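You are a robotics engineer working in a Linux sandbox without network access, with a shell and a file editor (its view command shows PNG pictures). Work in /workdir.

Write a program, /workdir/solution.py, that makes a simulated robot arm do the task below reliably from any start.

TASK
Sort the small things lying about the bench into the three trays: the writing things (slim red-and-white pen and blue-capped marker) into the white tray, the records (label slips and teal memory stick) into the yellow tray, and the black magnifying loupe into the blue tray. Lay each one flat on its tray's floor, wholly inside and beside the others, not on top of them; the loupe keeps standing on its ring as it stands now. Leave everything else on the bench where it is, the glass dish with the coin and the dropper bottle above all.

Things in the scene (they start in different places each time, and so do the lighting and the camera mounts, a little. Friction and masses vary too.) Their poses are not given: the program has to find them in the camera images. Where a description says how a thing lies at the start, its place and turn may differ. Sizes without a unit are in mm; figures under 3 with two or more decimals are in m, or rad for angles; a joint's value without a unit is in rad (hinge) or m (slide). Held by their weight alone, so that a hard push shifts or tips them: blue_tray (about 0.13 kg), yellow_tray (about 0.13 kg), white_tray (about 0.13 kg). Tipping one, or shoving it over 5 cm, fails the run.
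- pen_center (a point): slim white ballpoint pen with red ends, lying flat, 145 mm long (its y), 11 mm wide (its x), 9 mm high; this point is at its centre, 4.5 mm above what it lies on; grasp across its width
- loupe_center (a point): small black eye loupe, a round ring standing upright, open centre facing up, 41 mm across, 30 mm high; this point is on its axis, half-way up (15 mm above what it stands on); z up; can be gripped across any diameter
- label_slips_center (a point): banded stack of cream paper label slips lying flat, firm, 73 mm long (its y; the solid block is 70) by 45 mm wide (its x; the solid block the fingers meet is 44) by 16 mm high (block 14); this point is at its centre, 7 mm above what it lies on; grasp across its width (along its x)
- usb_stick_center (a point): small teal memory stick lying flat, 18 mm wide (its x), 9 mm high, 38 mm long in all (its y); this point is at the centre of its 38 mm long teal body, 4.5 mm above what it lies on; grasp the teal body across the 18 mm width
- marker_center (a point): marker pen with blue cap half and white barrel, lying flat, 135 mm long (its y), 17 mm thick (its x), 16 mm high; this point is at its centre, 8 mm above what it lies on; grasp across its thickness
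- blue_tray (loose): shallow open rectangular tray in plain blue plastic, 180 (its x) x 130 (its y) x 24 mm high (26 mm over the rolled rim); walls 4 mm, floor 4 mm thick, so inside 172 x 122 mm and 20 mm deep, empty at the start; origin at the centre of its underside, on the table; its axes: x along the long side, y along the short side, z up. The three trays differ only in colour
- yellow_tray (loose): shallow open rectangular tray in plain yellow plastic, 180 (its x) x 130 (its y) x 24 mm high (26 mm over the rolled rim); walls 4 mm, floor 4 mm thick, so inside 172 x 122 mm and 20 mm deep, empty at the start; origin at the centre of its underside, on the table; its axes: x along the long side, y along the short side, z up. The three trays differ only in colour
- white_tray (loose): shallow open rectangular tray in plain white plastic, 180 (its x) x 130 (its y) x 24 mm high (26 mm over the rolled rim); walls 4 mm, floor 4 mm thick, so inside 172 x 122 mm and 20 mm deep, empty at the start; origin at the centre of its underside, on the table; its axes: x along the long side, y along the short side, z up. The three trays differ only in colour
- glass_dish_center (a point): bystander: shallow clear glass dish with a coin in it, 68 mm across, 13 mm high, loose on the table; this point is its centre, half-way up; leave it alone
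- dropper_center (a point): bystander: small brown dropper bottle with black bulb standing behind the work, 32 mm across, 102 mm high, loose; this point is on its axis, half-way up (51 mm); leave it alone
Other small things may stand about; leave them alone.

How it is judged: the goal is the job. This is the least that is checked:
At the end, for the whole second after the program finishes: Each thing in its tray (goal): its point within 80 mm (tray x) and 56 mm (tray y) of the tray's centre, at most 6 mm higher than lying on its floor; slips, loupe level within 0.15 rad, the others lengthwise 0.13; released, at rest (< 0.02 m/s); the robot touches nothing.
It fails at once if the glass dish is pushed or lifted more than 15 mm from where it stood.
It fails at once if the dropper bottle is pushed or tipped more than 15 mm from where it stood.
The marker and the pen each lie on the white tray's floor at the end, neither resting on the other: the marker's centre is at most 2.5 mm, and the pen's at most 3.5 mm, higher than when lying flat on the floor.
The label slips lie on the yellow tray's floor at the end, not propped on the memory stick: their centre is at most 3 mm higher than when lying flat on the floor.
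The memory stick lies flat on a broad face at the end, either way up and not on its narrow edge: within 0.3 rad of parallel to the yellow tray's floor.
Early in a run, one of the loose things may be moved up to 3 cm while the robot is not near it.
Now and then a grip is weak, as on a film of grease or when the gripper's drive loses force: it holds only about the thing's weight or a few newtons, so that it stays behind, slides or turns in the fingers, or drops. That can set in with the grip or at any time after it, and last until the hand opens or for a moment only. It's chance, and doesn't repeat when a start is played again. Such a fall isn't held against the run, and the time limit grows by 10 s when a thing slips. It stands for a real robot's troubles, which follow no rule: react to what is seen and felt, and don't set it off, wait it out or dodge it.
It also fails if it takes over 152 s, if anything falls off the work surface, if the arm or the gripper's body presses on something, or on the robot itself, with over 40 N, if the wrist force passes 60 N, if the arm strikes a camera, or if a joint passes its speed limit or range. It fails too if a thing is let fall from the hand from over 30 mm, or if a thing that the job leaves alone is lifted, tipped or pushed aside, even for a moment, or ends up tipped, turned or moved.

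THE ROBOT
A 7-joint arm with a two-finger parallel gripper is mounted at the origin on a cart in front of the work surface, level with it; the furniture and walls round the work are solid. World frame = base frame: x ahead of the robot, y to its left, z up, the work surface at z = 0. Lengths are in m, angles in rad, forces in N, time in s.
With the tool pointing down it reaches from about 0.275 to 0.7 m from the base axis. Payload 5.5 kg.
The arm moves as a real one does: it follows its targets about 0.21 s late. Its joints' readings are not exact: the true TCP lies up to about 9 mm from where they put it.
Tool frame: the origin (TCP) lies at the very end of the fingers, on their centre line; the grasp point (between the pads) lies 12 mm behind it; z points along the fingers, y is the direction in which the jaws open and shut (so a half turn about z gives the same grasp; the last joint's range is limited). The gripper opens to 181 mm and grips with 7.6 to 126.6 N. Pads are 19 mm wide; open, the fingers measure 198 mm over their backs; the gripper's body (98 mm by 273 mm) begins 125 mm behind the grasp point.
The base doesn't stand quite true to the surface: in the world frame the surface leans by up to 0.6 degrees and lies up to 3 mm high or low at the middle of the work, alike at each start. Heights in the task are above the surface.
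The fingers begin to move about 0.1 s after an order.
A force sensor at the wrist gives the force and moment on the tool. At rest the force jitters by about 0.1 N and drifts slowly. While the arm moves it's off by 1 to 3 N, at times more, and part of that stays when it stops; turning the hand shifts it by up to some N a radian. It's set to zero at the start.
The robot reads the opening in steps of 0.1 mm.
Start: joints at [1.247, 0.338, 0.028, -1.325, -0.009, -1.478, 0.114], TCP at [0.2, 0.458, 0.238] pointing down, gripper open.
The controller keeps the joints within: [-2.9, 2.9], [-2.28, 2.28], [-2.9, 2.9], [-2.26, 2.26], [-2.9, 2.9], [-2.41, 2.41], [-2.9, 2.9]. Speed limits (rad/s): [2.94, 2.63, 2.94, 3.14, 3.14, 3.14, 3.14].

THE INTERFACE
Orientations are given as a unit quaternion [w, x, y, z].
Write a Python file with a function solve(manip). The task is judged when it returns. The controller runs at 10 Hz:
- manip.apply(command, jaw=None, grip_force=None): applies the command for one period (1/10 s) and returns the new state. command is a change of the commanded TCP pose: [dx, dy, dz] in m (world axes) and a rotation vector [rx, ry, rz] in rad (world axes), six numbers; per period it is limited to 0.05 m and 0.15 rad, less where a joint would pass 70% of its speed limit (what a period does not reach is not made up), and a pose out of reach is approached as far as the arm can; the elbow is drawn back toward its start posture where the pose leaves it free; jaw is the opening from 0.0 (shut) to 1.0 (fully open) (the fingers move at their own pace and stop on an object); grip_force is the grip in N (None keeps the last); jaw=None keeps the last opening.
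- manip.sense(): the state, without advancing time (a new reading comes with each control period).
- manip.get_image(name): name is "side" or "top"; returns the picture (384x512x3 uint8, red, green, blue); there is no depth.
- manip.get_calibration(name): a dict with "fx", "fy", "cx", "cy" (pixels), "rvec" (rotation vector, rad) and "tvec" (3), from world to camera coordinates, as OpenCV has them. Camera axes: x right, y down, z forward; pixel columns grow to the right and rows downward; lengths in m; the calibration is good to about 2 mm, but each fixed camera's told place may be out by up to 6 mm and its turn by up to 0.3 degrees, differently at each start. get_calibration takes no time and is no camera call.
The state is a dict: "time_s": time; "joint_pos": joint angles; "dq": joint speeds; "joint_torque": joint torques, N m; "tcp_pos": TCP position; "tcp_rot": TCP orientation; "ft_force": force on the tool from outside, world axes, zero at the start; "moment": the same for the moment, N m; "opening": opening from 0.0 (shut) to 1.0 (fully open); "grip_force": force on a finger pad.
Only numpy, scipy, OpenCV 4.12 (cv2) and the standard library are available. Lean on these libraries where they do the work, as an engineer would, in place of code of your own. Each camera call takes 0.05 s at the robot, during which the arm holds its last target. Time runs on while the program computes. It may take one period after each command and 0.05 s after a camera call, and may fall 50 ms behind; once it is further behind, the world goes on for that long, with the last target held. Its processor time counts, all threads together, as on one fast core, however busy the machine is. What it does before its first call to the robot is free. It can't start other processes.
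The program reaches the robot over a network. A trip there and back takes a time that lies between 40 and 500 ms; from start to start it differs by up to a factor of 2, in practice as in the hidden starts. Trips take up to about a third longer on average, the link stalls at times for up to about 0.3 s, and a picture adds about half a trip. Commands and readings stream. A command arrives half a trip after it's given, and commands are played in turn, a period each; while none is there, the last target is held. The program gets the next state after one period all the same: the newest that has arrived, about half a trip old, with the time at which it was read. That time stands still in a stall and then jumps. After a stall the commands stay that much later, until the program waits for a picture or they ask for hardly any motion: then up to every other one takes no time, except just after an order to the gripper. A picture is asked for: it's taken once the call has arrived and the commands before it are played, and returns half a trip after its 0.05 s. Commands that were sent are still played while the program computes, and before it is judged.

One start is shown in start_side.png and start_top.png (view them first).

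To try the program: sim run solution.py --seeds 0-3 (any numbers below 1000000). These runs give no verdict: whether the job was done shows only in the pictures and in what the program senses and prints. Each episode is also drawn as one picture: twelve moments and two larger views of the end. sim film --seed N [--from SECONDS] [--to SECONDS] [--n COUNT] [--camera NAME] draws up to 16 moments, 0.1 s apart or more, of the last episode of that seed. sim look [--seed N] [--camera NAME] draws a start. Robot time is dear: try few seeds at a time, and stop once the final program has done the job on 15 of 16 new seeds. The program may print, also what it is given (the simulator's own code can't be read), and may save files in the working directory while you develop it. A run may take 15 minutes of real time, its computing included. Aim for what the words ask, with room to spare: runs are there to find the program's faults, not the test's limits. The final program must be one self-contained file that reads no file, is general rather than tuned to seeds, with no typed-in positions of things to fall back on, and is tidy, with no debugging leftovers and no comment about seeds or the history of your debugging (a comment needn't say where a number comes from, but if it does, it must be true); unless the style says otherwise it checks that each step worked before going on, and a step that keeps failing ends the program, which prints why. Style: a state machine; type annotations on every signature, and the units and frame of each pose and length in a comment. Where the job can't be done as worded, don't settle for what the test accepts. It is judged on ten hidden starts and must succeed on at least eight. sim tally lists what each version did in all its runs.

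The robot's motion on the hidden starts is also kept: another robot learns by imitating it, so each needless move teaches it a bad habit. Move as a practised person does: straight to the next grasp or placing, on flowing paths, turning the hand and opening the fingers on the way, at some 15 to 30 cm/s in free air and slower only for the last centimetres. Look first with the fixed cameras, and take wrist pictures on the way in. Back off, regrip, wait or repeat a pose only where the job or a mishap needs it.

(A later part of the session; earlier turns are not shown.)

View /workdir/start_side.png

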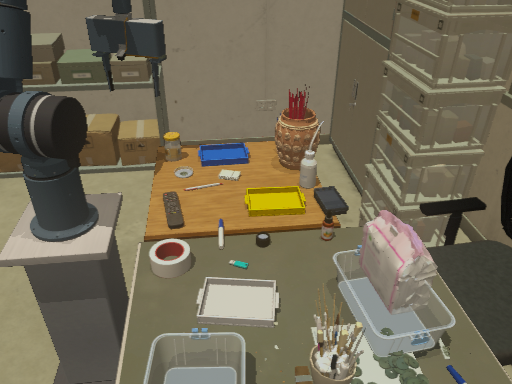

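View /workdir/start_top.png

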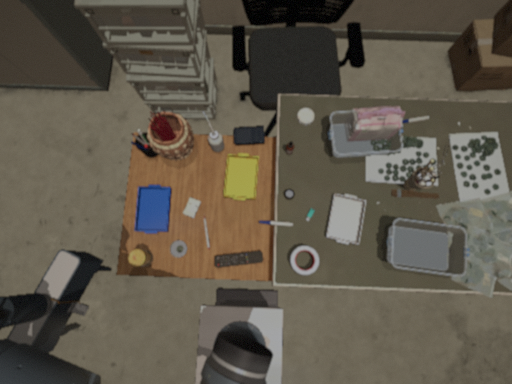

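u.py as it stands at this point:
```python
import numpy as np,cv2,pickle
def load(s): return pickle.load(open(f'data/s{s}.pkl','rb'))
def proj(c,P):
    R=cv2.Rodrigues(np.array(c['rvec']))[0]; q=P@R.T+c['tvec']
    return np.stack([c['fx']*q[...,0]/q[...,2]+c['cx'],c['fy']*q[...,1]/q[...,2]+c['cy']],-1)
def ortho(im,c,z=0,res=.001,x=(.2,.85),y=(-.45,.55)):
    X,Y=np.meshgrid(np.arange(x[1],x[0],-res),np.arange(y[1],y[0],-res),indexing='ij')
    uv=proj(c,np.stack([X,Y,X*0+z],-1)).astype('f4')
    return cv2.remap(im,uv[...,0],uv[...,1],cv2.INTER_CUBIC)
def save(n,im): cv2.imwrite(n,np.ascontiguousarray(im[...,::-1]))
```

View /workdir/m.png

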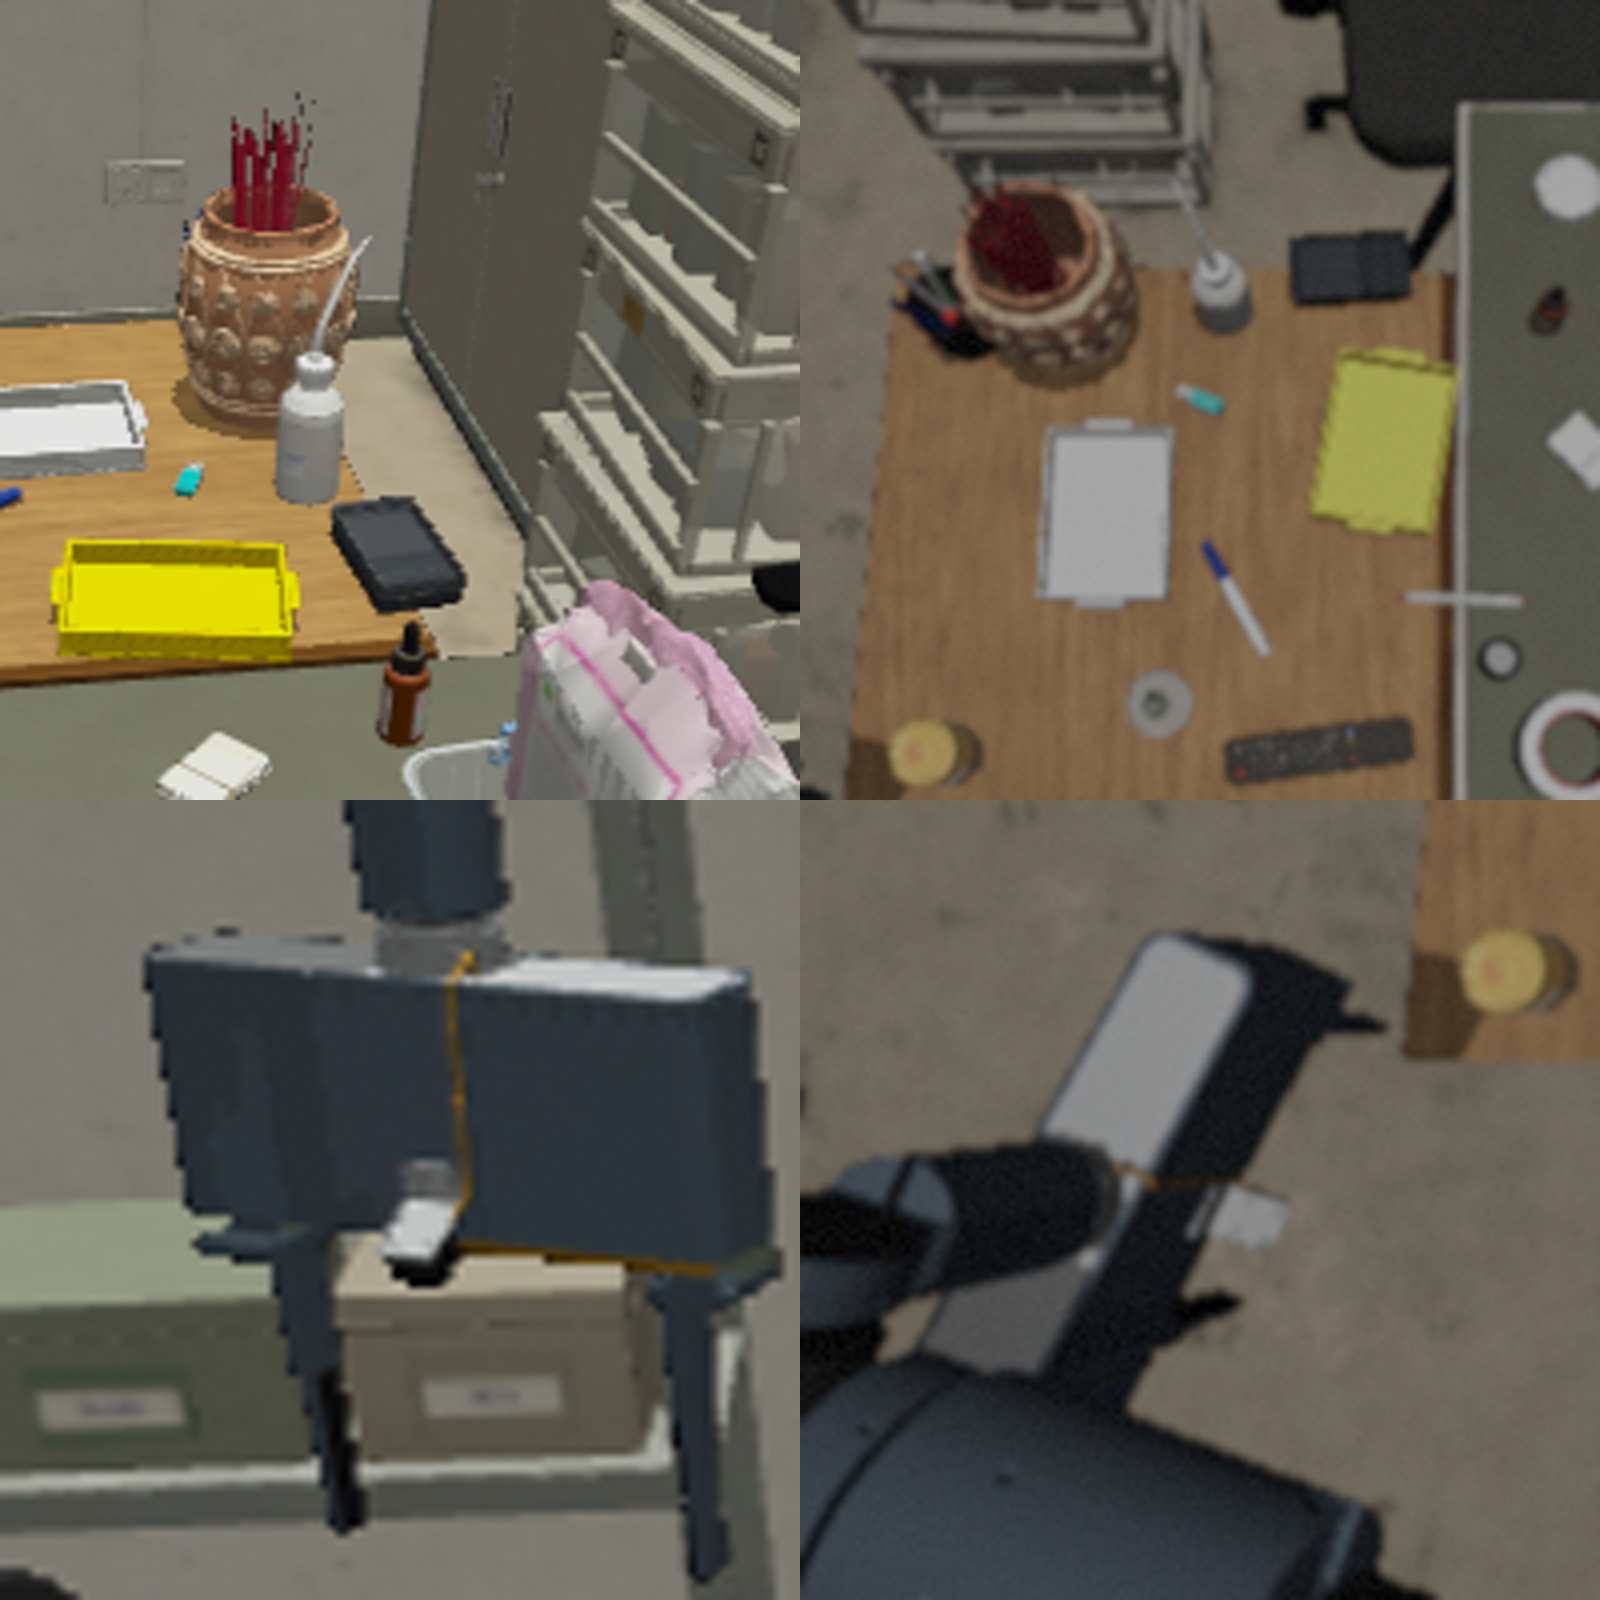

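```bash
cd /workdir; cat >> u.py <<'E'
def ray(c,uv):
    R=cv2.Rodrigues(np.array(c['rvec']))[0]; d=R.T@np.array([(uv[0]-c['cx'])/c['fx'],(uv[1]-c['cy'])/c['fy'],1]); return -R.T@c['tvec'],d/np.linalg.norm(d)
def tri(cs,uvs):
    A=0;b=0
    for c,uv in zip(cs,uvs):
        o,d=ray(c,uv);M=np.eye(3)-np.outer(d,d);A=A+M;b=b+M@o
    return np.linalg.solve(A,b)
E
python3 -c "
from u import *
d=load(12);cs=[d['side_cal'],d['top_cal']]
for n,a,b in [('cap',(316,358),(1215,262)),('spout',(368,240),(1178,185)),('shoulder',(311,395),(1217,280)),('vasetop',(274,210),(1030,245)),('vaserim near',(207,212),(1030,305)),('sticks',(236,122),(975,235)),('drop',(412,625),(1556,292))]:
    print(n,tri(cs,[(230+a[0]/4-.5,60+a[1]/4-.5),(110+(b[0]-800)/4-.5,70+b[1]/4-.5)]).round(3))
from scipy.spatial.transform import Rotation as R
r=R.from_quat(d['s']['tcp_rot'],scalar_first=True)
for n,a,b in [('f1',(705,1578),(1385,1027)),('f2',(345,1530),(1238,1303)),('cam',(420,1230),(1255,1215)),('camtip',(415,1265),(1283,1228))]:
    print(n,r.inv().apply(tri(cs,[(70+a[0]/8-.5,(a[1]-800)/8-.5),((b[0]-800)/5-.5,224+(b[1]-800)/5-.5)])-d['s']['tcp_pos']).round(3))
print(r.as_matrix().round(2))
"
cat > probe.py <<'E'
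import numpy as np, pickle
from scipy.spatial.transform import Rotation as R
def solve(m):
    s=m.sense(); cmd=s['tcp_pos'].copy(); rot=R.from_quat(s['tcp_rot'],scalar_first=True)
    D={'log':[],'pics':[]}
    for n in('top','side'): D[n+'_cal']=m.get_calibration(n)
    def pic(): D['pics'].append((m.get_image('top'),m.get_image('side'),m.sense()))
    def ap(p,r,jaw=None,f=None):
        nonlocal cmd,rot
        s=m.apply(np.r_[p-cmd,(r*rot.inv()).as_rotvec()],jaw,f); cmd=p.copy();rot=r
        D['log'].append((cmd.copy(),rot.as_quat(),jaw,s)); return s
    def go(p,yaw,n,jaw=None,w=5):
        p0=cmd.copy();r0=rot;dv=(R.from_euler('xz',[np.pi,yaw])*r0.inv()).as_rotvec()
        for i in range(1,n+1):
            t=i/n;t=t*t*(3-2*t); ap(p0+(np.array(p)-p0)*t,R.from_rotvec(dv*t)*r0,jaw)
        for i in range(w): ap(cmd,rot)
    def touch():
        f0=m.sense()['ft_force'][2]
        for i in range(50):
            s=ap(cmd-[0,0,.001],rot)
            if s['ft_force'][2]-f0>3:break
        for i in range(6): ap(cmd,rot)
        pic()
    pic()
    go([.4,.33,.15],0,15,.3);pic()
    go([.6,.25,.05],1.57,18);pic()
    go([.6,.25,.016],1.57,6);touch()
    go([.6,.25,.1],1.57,6,w=0)
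    go([.4,-.08,.05],.7,20,.2);pic()
    go([.4,-.08,.016],.7,6);touch()
    go([.4,-.08,.1],.7,6,w=0)
    go([.66,-.28,.06],0,20,.4);pic()
    go([.66,-.28,.016],0,6,0.,10);touch()
    go([.66,-.28,.1],0,6,w=0)
    go([.48,-.44,.1],1.57,20,.3);pic()
    go([.48,-.1,.1],-1.5,30,.3);pic()
    pickle.dump(D,open('data/probe.pkl','wb'))
E
sim run probe.py --seeds 0; python3 -c "
from u import *
np.set_printoptions(suppress=True,linewidth=200)
D=pickle.load(open('data/probe.pkl','rb'))
for i,(c,q,j,s) in enumerate(D['log']):
  if i<92 or s['ft_force'][2]>2.5 or i%10==0: print(i,s['time_s'],(c*1e3).round(1),(s['tcp_pos']*1e3).round(1),s['ft_force'].round(1),j,round(s['opening']*181,1),round(s['grip_force'],1),s['joint_pos'].round(2) if i%10==0 else '')
"
```

```text
cap [0.796 0.134 0.139]
spout [0.835 0.158 0.234]
shoulder [0.793 0.136 0.101]
vasetop [0.785 0.298 0.206]
vaserim near [0.723 0.293 0.209]
sticks [0.756 0.325 0.283]
drop [ 0.788 -0.209  0.101]
f1 [-0.002  0.084  0.002]
f2 [-0.003 -0.106 -0.   ]
cam [-0.048 -0.008 -0.162]
camtip [-0.06  -0.009 -0.149]
[[ 0.4   0.92 -0.  ]
 [ 0.92 -0.4  -0.  ]
 [-0.   -0.   -1.  ]]
seed 0: stopped at 5.96 s: the arm or the gripper's body pressed on something with over 40 N (gripper body/arm wrist3 on clay_jar_c2) (5.96 s)
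  peaks (forces smoothed over 0.04 s; joint_speed as a share of its limit): {'wrist_N': 41.34, 'joint_speed': 0.44}
seed 0 drawn, picture: /workdir/pics/film_17_0.png
1 run
Traceback (most recent call last):
  File "<string>", line 4, in <module>
    D=pickle.load(open('data/probe.pkl','rb'))
                  ~~~~^^^^^^^^^^^^^^^^^^^^^^^
FileNotFoundError: [Errno 2] No such file or directory: 'data/probe.pkl'
```

```bash
cd /workdir; python3 - <<'E'
t=open('probe.py').read()
t=t.replace('[.6,.25,','[.53,.2,').replace('[.66,-.28,','[.67,-.27,').replace('[.4,-.08,','[.41,-.06,')
t=t.replace("    pickle.dump","    go([.6,-.1,.1],0,20,.3,w=0);go([.8,-.1,.08],0,20,.3)\n    pickle.dump")
t=t.replace("m.sense()))\n","m.sense()));pickle.dump(D,open('data/probe.pkl','wb'))\n")
open('probe.py','w').write(t)
E
sim run probe.py --seeds 0; python3 -c "
from u import *
np.set_printoptions(suppress=True,linewidth=200)
D=pickle.load(open('data/probe.pkl','rb'))
for i,(c,q,j,s) in enumerate(D['log']):
  if i<22 or 45<i<90 or s['ft_force'][2]>2.5 or i%10==0 or i>len(D['log'])-15: print(i,s['time_s'],(c*1e3).round(1),(s['tcp_pos']*1e3).round(1),s['ft_force'].round(1),j,round(s['opening']*181,1),round(s['grip_force'],1),s['joint_pos'].round(2) if i%10==0 else '')
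"
```

```text
seed 0: stopped at 8.63 s: the force at the wrist passed 60 N (8.63 s)
  peaks (forces smoothed over 0.04 s; joint_speed as a share of its limit): {'wrist_N': 61.84, 'joint_speed': 0.46}
seed 0 drawn, picture: /workdir/pics/film_18_0.png
1 run
0 0.4833 [202.1 456.5 236.9] [199.5 458.2 238.1] [ 0.  -0.2 -0.2] 0.3 181.0 0.0 [ 1.25  0.34  0.03 -1.33 -0.01 -1.48  0.11]
1 0.575 [209.3 451.9 233.8] [199.5 458.2 238.1] [ 0.   0.  -0.2] 0.3 181.0 0.0 
2 0.6667 [220.4 444.8 228.9] [199.5 458.2 238. ] [-0.1  0.2  0.2] 0.3 169.1 0.0 
3 0.7833 [234.7 435.7 222.6] [204.  458.4 238.2] [-1.3  1.2  1. ] 0.3 144.9 0.0 
4 0.875 [251.5 424.9 215.2] [211.4 454.3 236.2] [-0.   0.1 -0.4] 0.3 125.0 0.0 
5 0.975 [270.1 413.  207.1] [219.7 447.5 232.7] [-1.  -0.2 -0.4] 0.3 103.2 0.0 
6 1.0667 [289.7 400.5 198.4] [229.4 441.4 228.8] [-0.2  1.5  0.3] 0.3 83.2 0.0 
7 1.1667 [309.8 387.7 189.6] [243.7 432.7 222.9] [ 1.  -0.1 -0.5] 0.3 61.8 0.0 
8 1.275 [329.4 375.1 181. ] [262.1 421.  214.8] [ 0.4 -0.4  0.2] 0.3 55.0 0.0 
9 1.3833 [348.  363.2 172.8] [282.4 408.2 206. ] [ 2.7  1.2 -0. ] 0.3 54.4 0.0 
10 1.475 [364.8 352.5 165.4] [300.2 396.8 198.2] [ 2.3 -0.7  0.3] 0.3 54.3 0.0 [ 1.11  0.38 -0.12 -1.4   0.05 -1.36  0.41]
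11 1.5833 [379.1 343.3 159.2] [321.3 383.3 189. ] [ 2.9 -0.6  0.4] 0.3 54.3 0.0 
12 1.675 [390.3 336.2 154.3] [338.5 372.  181.3] [ 3.  -2.6 -0.1] 0.3 54.3 0.0 
13 1.7833 [397.4 331.6 151.1] [356.5 358.7 172.2] [ 1.8 -1.8 -0.4] 0.3 54.3 0.0 
14 1.8833 [400. 330. 150.] [370.2 347.  164.1] [ 4.5 -3.3 -0.8] 0.3 54.3 0.0 
15 1.975 [400. 330. 150.] [380.2 337.9 157.8] [ 4.1 -4.4 -0.7] None 54.3 0.0 
16 2.0833 [400. 330. 150.] [389.7 331.6 153.4] [ 3.9 -4.2 -0.6] None 54.3 0.0 
17 2.1833 [400. 330. 150.] [396.2 329.1 152. ] [ 3.7 -3.3 -0.5] None 54.3 0.0 
18 2.2667 [400. 330. 150.] [399.  327.7 151.7] [ 3.9 -4.1  0.2] None 54.3 0.0 
19 2.375 [400. 330. 150.] [398.9 329.7 150.8] [ 3.3 -4.1 -0.4] None 54.3 0.0 
20 2.925 [401.2 328.8 149.1] [401.  331.2 151. ] [ 4.3 -3.9 -0.4] None 54.3 0.0 [ 0.9   0.48 -0.17 -1.39  0.08 -1.27  0.73]
21 3.025 [404.5 325.5 146.6] [400.6 330.7 150.7] [ 3.9 -3.7  0. ] None 54.3 0.0 
29 3.8333 [475.8 254.2  91.7] [445.5 288.2 121.4] [ 3.2 -1.6  0.8] None 54.3 0.0 
30 3.9333 [486.3 243.7  83.6] [455.8 277.9 113.5] [ 1.  -0.1 -1.1] None 54.3 0.0 [ 0.66  0.49 -0.02 -1.47  0.01 -1.17 -0.01]
31 4.0333 [496.3 233.7  75.9] [466.4 267.2 105.2] [ 0.7 -0.2  0.8] None 54.3 0.0 
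32 4.125 [505.5 224.5  68.9] [476.2 257.4  97.8] [ 1.2 -2.  -0.6] None 54.3 0.0 
33 4.225 [513.6 216.4  62.6] [486.7 246.9  89.8] [ 1.  -1.5  0.5] None 54.3 0.0 
34 4.3167 [520.4 209.6  57.4] [495.8 237.7  82.8] [ 0.1  0.1 -0.2] None 54.3 0.0 
35 4.4333 [525.5 204.5  53.4] [506.4 226.9  74.6] [-1.2  0.3 -0.2] None 54.3 0.0 
36 4.525 [528.8 201.2  50.9] [513.6 219.4  68.7] [-0.3  1.  -0.6] None 54.3 0.0 
37 4.6333 [530. 200.  50.] [520.  211.6  62.6] [-0.7  0.2 -0.6] None 54.3 0.0 
38 4.725 [530. 200.  50.] [523.7 206.5  58.4] [-1.4 -0.1 -0.3] None 54.3 0.0 
39 4.8333 [530. 200.  50.] [526.1 202.2  54.9] [-1.6 -0.2 -0.7] None 54.3 0.0 
40 4.9333 [530. 200.  50.] [526.7 200.2  52.8] [-1.5  0.6 -0. ] None 54.3 0.0 [ 0.36  0.58  0.15 -1.49 -0.09 -1.08 -1.02]
41 5.025 [530. 200.  50.] [526.9 200.4  51.4] [-2.5 -0.1 -0.6] None 54.3 0.0 
42 5.1333 [530. 200.  50.] [529.  200.9  50.8] [-2.8  0.4 -0.6] None 54.3 0.0
```

```bash
cd /workdir; python3 - <<'E'
t=open('probe.py').read()
t=t.replace("""range(50):
            s=ap(cmd-[0,0,.001],rot)
            if s['ft_force'][2]-f0>3:break
        for i in range(6): ap(cmd,rot)""","""range(90):
            s=ap(cmd-[0,0,.0003],rot)
            if s['ft_force'][2]-f0>2.5:break
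        for i in range(14): ap(cmd+[0,0,.0003*(i>4)],rot)""")
t=t.replace("jaw,s)); return s","jaw,s)); pickle.dump(D['log'][-1],F);F.flush(); return s").replace("    D={","    F=open('data/log.pkl','wb')\n    D={")
open('probe.py','w').write(t)
E
cat >> u.py <<'E'
def loadall(fn):
    f=open(fn,'rb');o=[]
    while 1:
        try:o.append(pickle.load(f))
        except Exception:return o
np.set_printoptions(suppress=True,linewidth=200)
E
sim run probe.py --seeds 0; python3 -c "
from u import *
L=loadall('data/log.pkl')
fz=np.array([l[3]['ft_force'][2] for l in L])
for i,(c,q,j,s) in enumerate(L):
  if  fz[max(0,i-1):i+4].max()>2.5 or i%15==0 or i>len(L)-15: print(i,s['time_s'],(c*1e3).round(1),(s['tcp_pos']*1e3).round(1),s['ft_force'].round(1),j,round(s['opening']*181,1),round(s['grip_force'],1),s['joint_pos'].round(2) if i%15==0 or i==len(L)-1 else '')
"
```

```text
seed 0: stopped at 24.03 s: the force at the wrist passed 60 N (24.03 s)
  peaks (forces smoothed over 0.04 s; joint_speed as a share of its limit): {'wrist_N': 60.21, 'joint_speed': 0.46}
seed 0 drawn, picture: /workdir/pics/film_19_0.png
1 run
0 0.4833 [202.1 456.5 236.9] [199.5 458.2 238.1] [ 0.  -0.2 -0.2] 0.3 181.0 0.0 [ 1.25  0.34  0.03 -1.33 -0.01 -1.48  0.11]
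15 1.975 [400. 330. 150.] [380.2 337.9 157.8] [ 4.1 -4.4 -0.7] None 54.3 0.0 [ 0.96  0.47 -0.2  -1.4   0.09 -1.29  0.65]
30 3.9333 [486.3 243.7  83.6] [455.8 277.9 113.5] [ 1.  -0.1 -1.1] None 54.3 0.0 [ 0.66  0.49 -0.02 -1.47  0.01 -1.17 -0.01]
45 5.8417 [530. 200.  33.] [530.3 200.4  50. ] [-2.1 -0.3 -0.1] None 54.3 0.0 [ 0.37  0.59  0.13 -1.48 -0.08 -1.08 -1.05]
60 7.3417 [530.  200.   13.9] [527.6 199.1  14. ] [-2.5 -0.3 -0.5] None 54.3 0.0 [ 0.4   0.64  0.08 -1.5  -0.06 -1.   -1.07]
75 8.85 [530.  200.    9.4] [530.2 200.3  10.8] [-2.1  0.2 -0.1] None 54.3 0.0 [ 0.42  0.66  0.06 -1.49 -0.04 -0.99 -1.09]
90 10.35 [530.  200.    4.9] [530.2 200.3   6.3] [-2.1 -0.4  0.1] None 54.3 0.0 [ 0.43  0.67  0.04 -1.49 -0.03 -0.98 -1.09]
100 11.3417 [530.  200.    1.9] [530.5 200.4   3.5] [-2.5  0.1 -0.3] None 54.3 0.0 
101 11.45 [530.  200.    1.6] [530.5 200.4   3.2] [-2.5  0.  -0.3] None 54.3 0.0 
102 11.5333 [530.  200.    1.3] [530.6 200.5   3. ] [-2.5 -0.  -0. ] None 54.3 0.0 
103 11.6333 [530. 200.   1.] [530.6 200.5   2.7] [-3.3 -0.   3.1] None 54.3 1.5 
104 11.75 [530. 200.   1.] [530.6 200.5   2.6] [-5.   0.1 10.6] None 54.3 5.4 
105 11.85 [530. 200.   1.] [530.7 200.5   2.6] [-6.6  0.2 15.9] None 54.3 8.0 [ 0.43  0.67  0.03 -1.49 -0.02 -0.97 -1.1 ]
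106 11.9333 [530. 200.   1.] [530.7 200.5   2.5] [-7.1  0.3 19.2] None 54.3 9.7 
107 12.0417 [530. 200.   1.] [530.7 200.5   2.5] [-7.5  0.4 20.7] None 54.3 10.5 
108 12.1417 [530. 200.   1.] [530.7 200.5   2.5] [-7.4  0.5 21.8] None 54.3 11.0 
109 12.2417 [530.  200.    1.3] [530.7 200.4   2.5] [-7.2  0.7 22.4] None 54.3 11.4 
110 12.35 [530.  200.    1.6] [530.7 200.4   2.5] [-6.9  0.9 23.1] None 54.3 11.7 
111 12.425 [530.  200.    1.9] [530.7 200.4   2.5] [-6.3  1.2 22. ] None 54.3 11.2 
112 12.5417 [530.  200.    2.2] [530.6 200.4   2.5] [-5.   1.3 20.3] None 54.3 10.3 
113 12.6333 [530.  200.    2.5] [530.6 200.4   2.5] [-4.1  1.7 19.3] None 54.3 9.6 
114 12.75 [530.  200.    2.8] [530.6 200.4   2.5] [-2.9  1.8 17.6] None 54.3 8.8 
115 12.85 [530.  200.    3.1] [530.6 200.4   2.6] [-1.9  2.1 16.3] None 54.3 8.2 
116 12.95 [530.  200.    3.4] [530.6 200.5   2.6] [-4.8 -0.4 10.4] None 54.3 5.3 
117 13.0333 [530.  200.    3.7] [530.6 200.5   2.6] [-3.8  0.4  9.1] None 54.3 4.6 
118 13.5917 [530.  200.   10.8] [530.3 200.4   3.2] [-2.3  0.2 -0.2] None 54.3 0.0 
120 13.8 [530.  200.   51.8] [528.8 199.6   4.1] [-2.3 -0.4 -0.7] None 54.3 0.0 [ 0.44  0.67  0.03 -1.49 -0.02 -0.98 -1.1 ]
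135 15.2833 [452.2  31.5  67.6] [482.9  96.4  81.1] [-0.2  0.8 -0.3] 0.2 36.2 0.0 [ 0.38  0.47 -0.1  -1.62  0.05 -1.06 -0.97]
150 17.225 [410.  -60.   41.2] [410.2 -59.7  50.4] [ 2.  -0.9 -0.2] None 36.2 0.0 [ 0.17  0.4  -0.24 -1.86  0.12 -0.9  -0.83]
165 18.725 [410.  -60.   14.2] [409.3 -59.5  14.5] [ 1.8 -0.8 -0.1] None 36.2 0.0 [ 0.13  0.45 -0.19 -1.91  0.12 -0.8  -0.82]
180 20.2333 [410.  -60.    9.7] [410.3 -59.7  11.3] [ 2.  -0.7 -0. ] None 36.2 0.0 [ 0.11  0.44 -0.17 -1.92  0.1  -0.78 -0.81]
195 21.725 [410.  -60.    5.2] [410.2 -59.7   6.6] [ 2.1 -0.5  0. ] None 36.2 0.0 [ 0.1   0.45 -0.16 -1.93  0.1  -0.77 -0.81]
204 22.625 [410.  -60.    2.5] [410.2 -59.8   4.3] [ 2.  -0.7  0. ] None 36.2 0.0 
205 22.725 [410.  -60.    2.2] [410.2 -59.7   4.1] [ 1.9 -0.7 -0.2] None 36.2 0.0 
206 22.825 [410.  -60.    1.9] [410.2 -59.7   3.8] [ 2.2 -0.  -0.3] None 36.2 0.0 
207 22.9333 [410.  -60.    1.6] [410.2 -59.7   3.4] [ 1.9 -0.1 -0. ] None 36.2 0.0 
208 23.0167 [410.  -60.    1.3] [410.2 -59.7   3.2] [ 1.9 -0.5  0.2] None 36.2 0.0 
209 23.1333 [410. -60.   1.] [410.2 -59.8   2.8] [ 2.2 -0.8  0.2] None 36.2 0.0 
210 23.2083 [410.  -60.    0.7] [410.2 -59.7   2.6] [ 1.9 -0.6 -0. ] None 36.2 0.0 [ 0.1   0.45 -0.15 -1.93  0.1  -0.76 -0.81]
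211 23.325 [410.  -60.    0.4] [410.2 -59.7   2.3] [ 1.8 -0.6 -0.1] None 36.2 0.0 
212 23.425 [410.  -60.    0.1] [410.2 -59.8   2.1] [ 0.4  0.7 10.9] None 36.2 5.4 
213 23.5333 [410.  -60.    0.1] [410.2 -59.8   2. ] [-2.1  1.6 16.9] None 36.2 8.5 
214 23.625 [410.  -60.    0.1] [410.2 -59.8   1.9] [-4.   2.1 24.5] None 36.2 12.3 
215 23.7333 [410.  -60.    0.1] [410.3 -59.8   1.9] [-6.7  3.3 34.4] None 36.2 17.2 
216 23.8083 [410.  -60.    0.1] [410.3 -59.8   1.8] [-8.1  4.1 40.6] None 36.2 20.3 
217 23.9333 [410.  -60.    0.1] [410.3 -59.8   1.8] [-8.1  5.9 57.4] None 36.2 28.8 [ 0.1   0.45 -0.15 -1.94  0.09 -0.76 -0.8 ]
```

```bash
cd /workdir; cat > fk.py <<'E'
from u import *
from scipy.spatial.transform import Rotation as R
L=loadall('data/log.pkl')
t=np.array([l[3]['time_s'] for l in L]);print(np.sort(np.diff(t))[[0,1,2,3,-8,-7,-6,-5,-4,-3,-2,-1]])
ax=np.array([[0,0,1],[0,1,0],[0,0,1],[0,-1,0],[0,0,1],[0,-1,0],[0,0,1.]])
A=[];b=[];E=[]
for l in L:
    s=l[3];r=R.identity();row=[np.eye(3)[:,2:]]
    for i,(a,q) in enumerate(zip(ax,s['joint_pos'])):
        r=r*R.from_rotvec(a*q)
        if i in(1,3,5):row.append(r.as_matrix())
    A.append(np.hstack(row));b.append(s['tcp_pos']);E.append((r.inv()*R.from_quat(s['tcp_rot'],scalar_first=True)).as_rotvec())
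A=np.vstack(A);b=np.hstack(b);x=np.linalg.lstsq(A,b)[0];print(x.round(5),abs(A@x-b).max(),E[0],E[100],E[-1])
D=pickle.load(open('data/probe.pkl','rb'))
o=[]
for t,sd,s in D['pics'][1:]:
    u,v=proj(D['side_cal'],s['tcp_pos']+[0,0,.08]);a=cv2.resize(cv2.getRectSubPix(sd,(101,101),(int(u),int(v))),(404,404),interpolation=0)
    u,v=proj(D['top_cal'],s['tcp_pos']+[0,0,.2]);b=cv2.resize(cv2.getRectSubPix(t,(135,135),(int(u),int(v))),(404,404),interpolation=2)
    u,v=proj(D['side_cal'],s['tcp_pos']+[0,0,.03]);c=cv2.resize(cv2.getRectSubPix(sd,(45,45),(int(u),int(v))),(404,404),interpolation=0)
    o.append(np.vstack([a,c,b]))
save('m.png',np.hstack(o))
E
python3 fk.py
```

View /workdir/m.png

```text
[0.     0.025  0.05   0.075  0.125  0.125  0.1583 0.2667 0.5167 0.525  0.55   0.5584]
[ 0.32153 -0.       0.0998   0.43074  0.      -0.089    0.35275  0.      -0.0638   0.45605] 8.881784197001252e-16 [ 0.          0.         -3.14159265] [-0.         -0.          3.14159265] [-0.         -0.          3.14159265]
```

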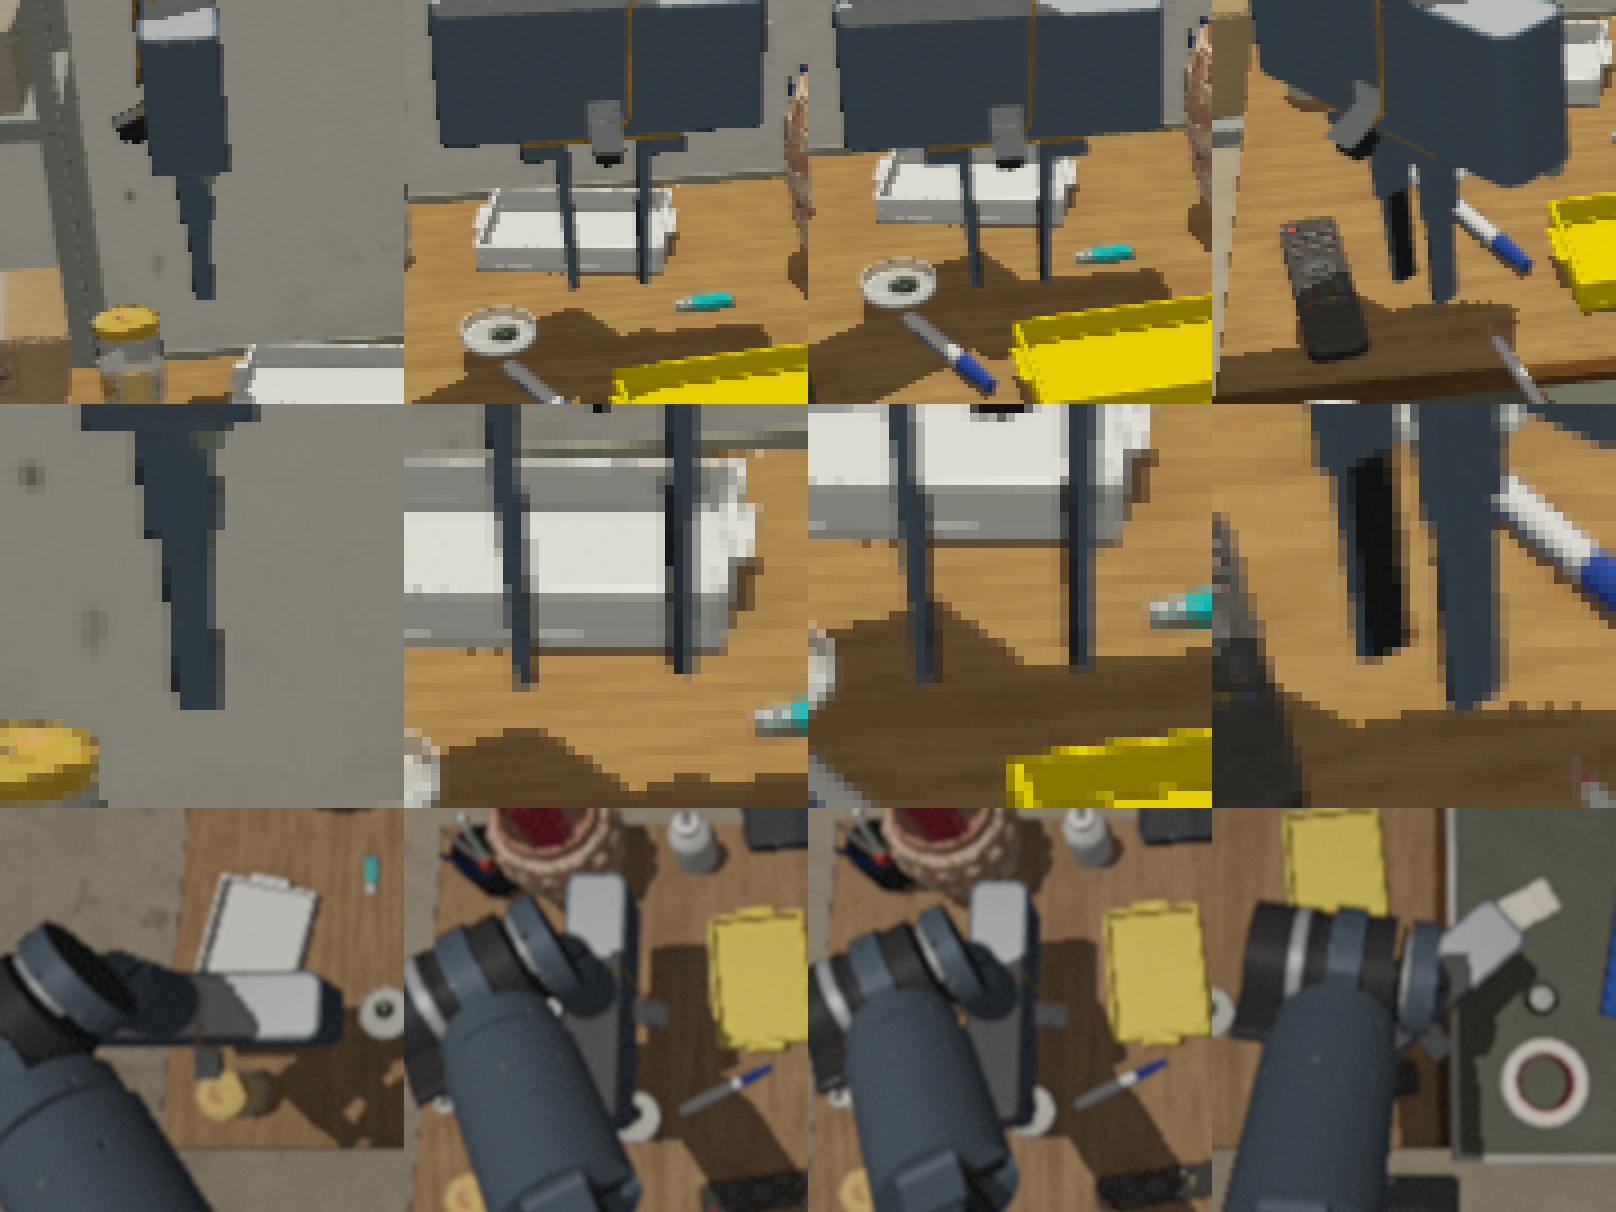

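```bash
cd /workdir; python3 -c "
from u import *
d=load(8)
a=cv2.resize(d['side'][0][184:384,120:480],None,fx=4,fy=4,interpolation=cv2.INTER_CUBIC)
b=cv2.resize(d['top'][0][80:300,152:512],None,fx=4,fy=4,interpolation=cv2.INTER_CUBIC)
save('m.png',np.vstack([a,b]))"
```

View /workdir/m.png

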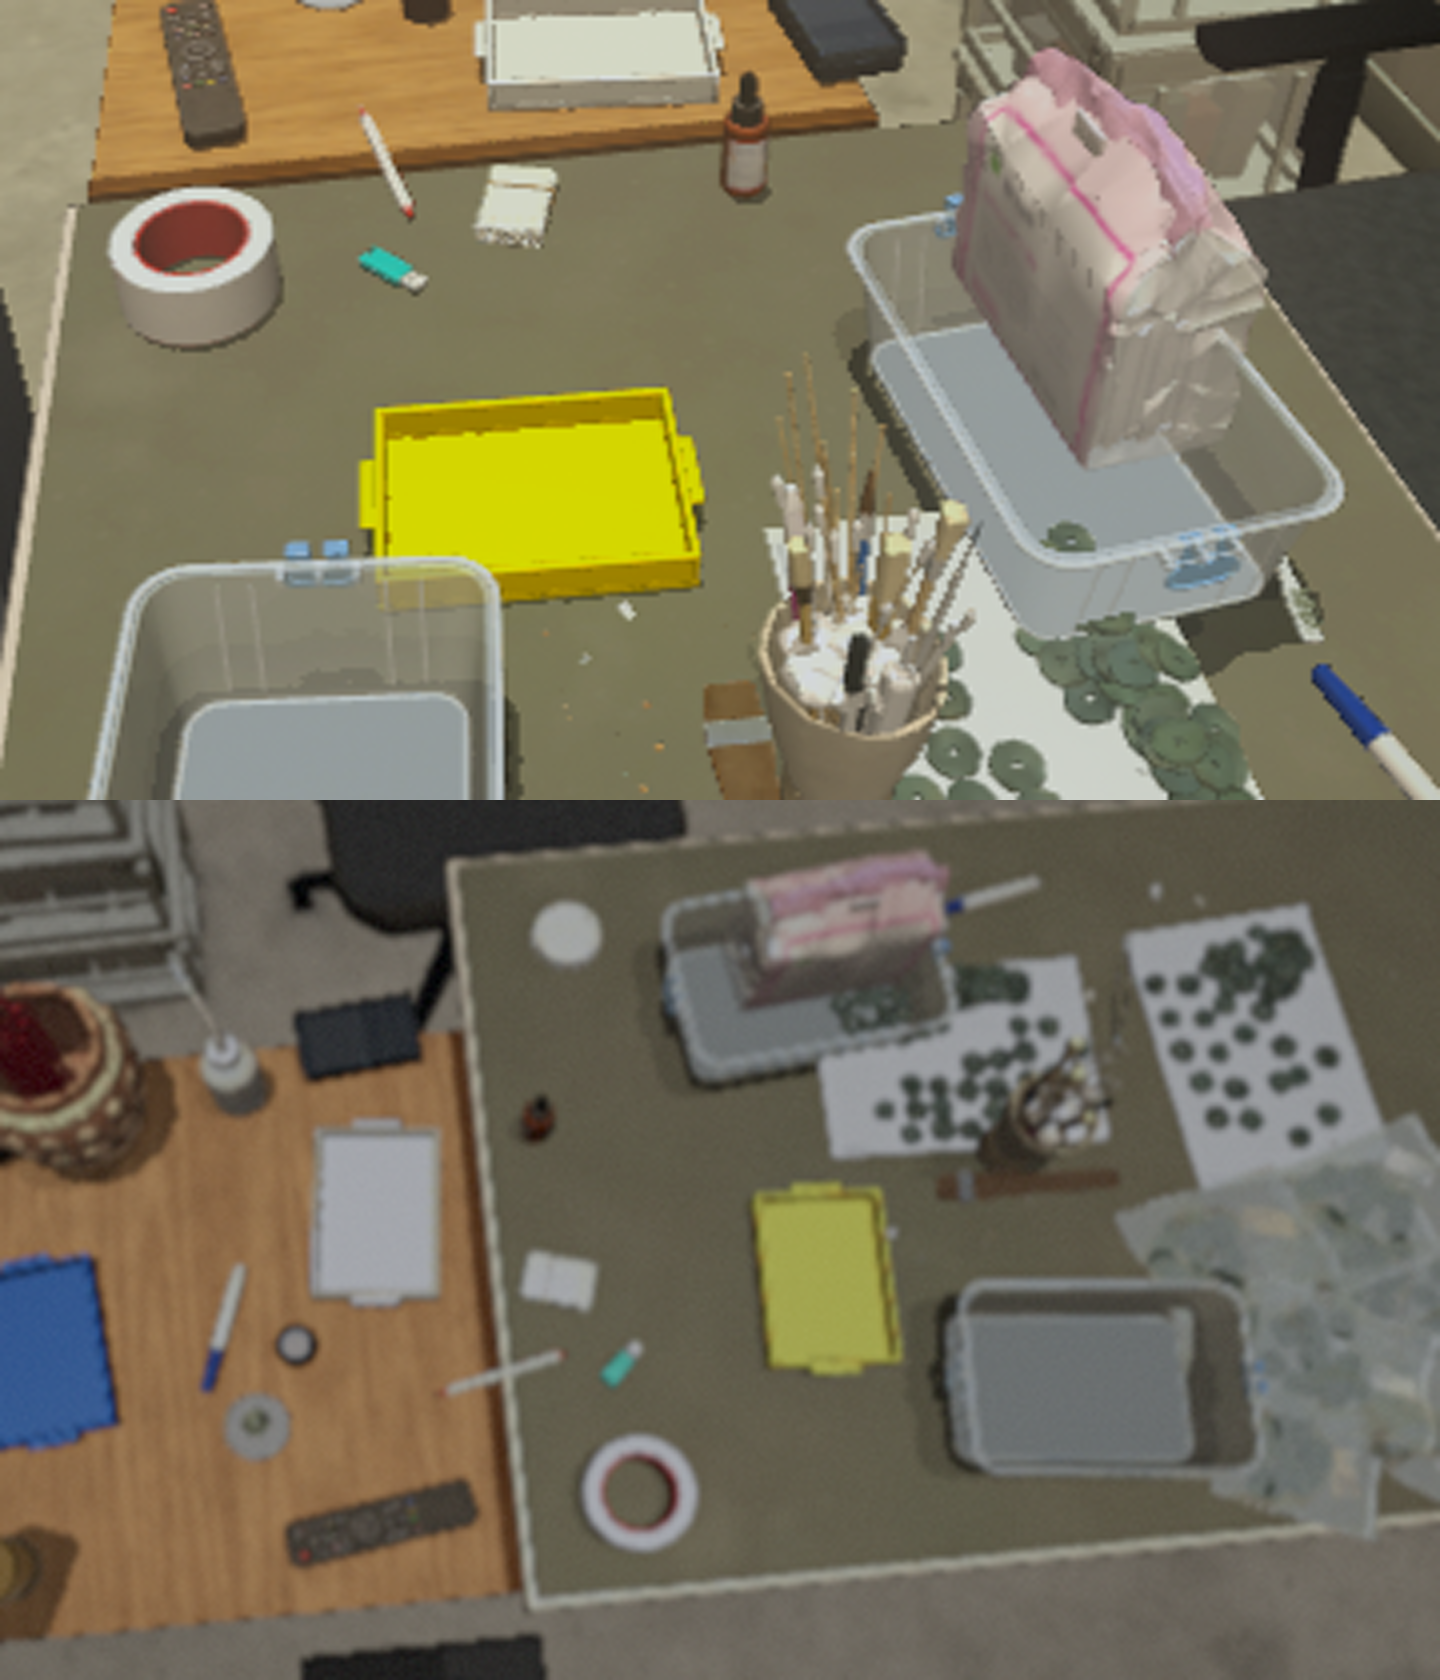

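```bash
cd /workdir; python3 -c "
from u import *
d=load(8);cs=[d['side_cal'],d['top_cal']]
for n,a,b in [('bin1 corner',(488,570),(968,1290)),('bin1 c2',(145,580),(975,1462)),('bin2 corner',(856,238),(703,1058)),('bag',(990,112),(780,950)),('bag2',(1132,260),(940,922)),('bagtop',(1040,55),(755,885)),('pot',(853,670),(1052,1108)),('brush',(953,512),(1075,1048))]:
    print(n,tri(cs,[(120+a[0]/4-.5,184+a[1]/4-.5),(152+(b[0])/4-.5,80+(b[1]-800)/4-.5)]).round(3))
o,r=ray(cs[0],(120+808/4,184+355/4))
for y in(-.66,-.7,-.74):print(o+r*(y-o[1])/r[1])
d=load(12);cs=[d['side_cal'],d['top_cal']]
print(proj(cs[0],np.array([.32,.39,.09])))
for s in range(16):
  d=load(s);print(s,[d[n][0].mean((0,1)).round() for n in('top','side')],[round((d[n][0].astype(float)-d[n][1]).std()/1.414,1) for n in('top','side')],np.percentile(d['side'][0],.5,axis=(0,1)))
"
```

```text
bin1 corner [ 0.498 -0.575  0.089]
bin1 c2 [ 0.328 -0.552  0.085]
bin2 corner [ 0.759 -0.352  0.088]
bag [ 0.809 -0.405  0.22 ]
bag2 [ 0.821 -0.553  0.234]
bagtop [ 0.853 -0.382  0.244]
pot [ 0.66  -0.678  0.118]
brush [ 0.696 -0.667  0.204]
[ 0.62851508 -0.66        0.30321552]
[ 0.61458898 -0.7         0.34421763]
[ 0.60066287 -0.74        0.38521975]
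[174.05799664 135.46534989]
0 [array([95., 89., 77.]), array([113., 110.,  97.])] [np.float64(1.3), np.float64(0.5)] [14. 16.  0.]
1 [array([95., 87., 72.]), array([123., 115.,  95.])] [np.float64(1.3), np.float64(0.5)] [15. 15.  0.]
2 [array([95., 88., 76.]), array([122., 118., 103.])] [np.float64(1.4), np.float64(0.5)] [14. 16.  0.]
3 [array([92., 86., 76.]), array([108., 103.,  88.])] [np.float64(1.4), np.float64(0.5)] [12. 13.  0.]
4 [array([94., 89., 79.]), array([107., 102.,  87.])] [np.float64(1.4), np.float64(0.5)] [21. 21.  0.]
5 [array([89., 84., 75.]), array([116., 110.,  95.])] [np.float64(1.4), np.float64(0.5)] [12. 14.  0.]
6 [array([89., 84., 75.]), array([110., 107.,  98.])] [np.float64(1.4), np.float64(0.5)] [ 9. 10.  0.]
7 [array([90., 84., 75.]), array([120., 118., 105.])] [np.float64(1.4), np.float64(0.4)] [18. 26.  0.]
8 [array([94., 88., 78.]), array([123., 116.,  94.])] [np.float64(1.4), np.float64(0.4)] [34. 31.  0.]
9 [array([90., 85., 76.]), array([123., 118., 105.])] [np.float64(1.4), np.float64(0.4)] [30. 28.  0.]
10 [array([101.,  92.,  80.]), array([125., 117.,  99.])] [np.float64(1.3), np.float64(0.4)] [38. 36.  0.]
11 [array([96., 89., 79.]), array([123., 118., 102.])] [np.float64(1.3), np.float64(0.4)] [17. 17.  0.]
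12 [array([91., 86., 77.]), array([115., 113., 100.])] [np.float64(1.4), np.float64(0.5)] [ 9. 12.  0.]
13 [array([93., 88., 77.]), array([119., 116., 103.])] [np.float64(1.3), np.float64(0.5)] [14. 14.  0.]
14 [array([100.,  91.,  79.]), array([111., 104.,  87.])] [np.float64(1.3), np.float64(0.5)] [12. 12.  0.]
15 [array([93., 87., 78.]), array([106., 102.,  87.])] [np.float64(1.3), np.float64(0.5)] [8. 8. 0.]
```

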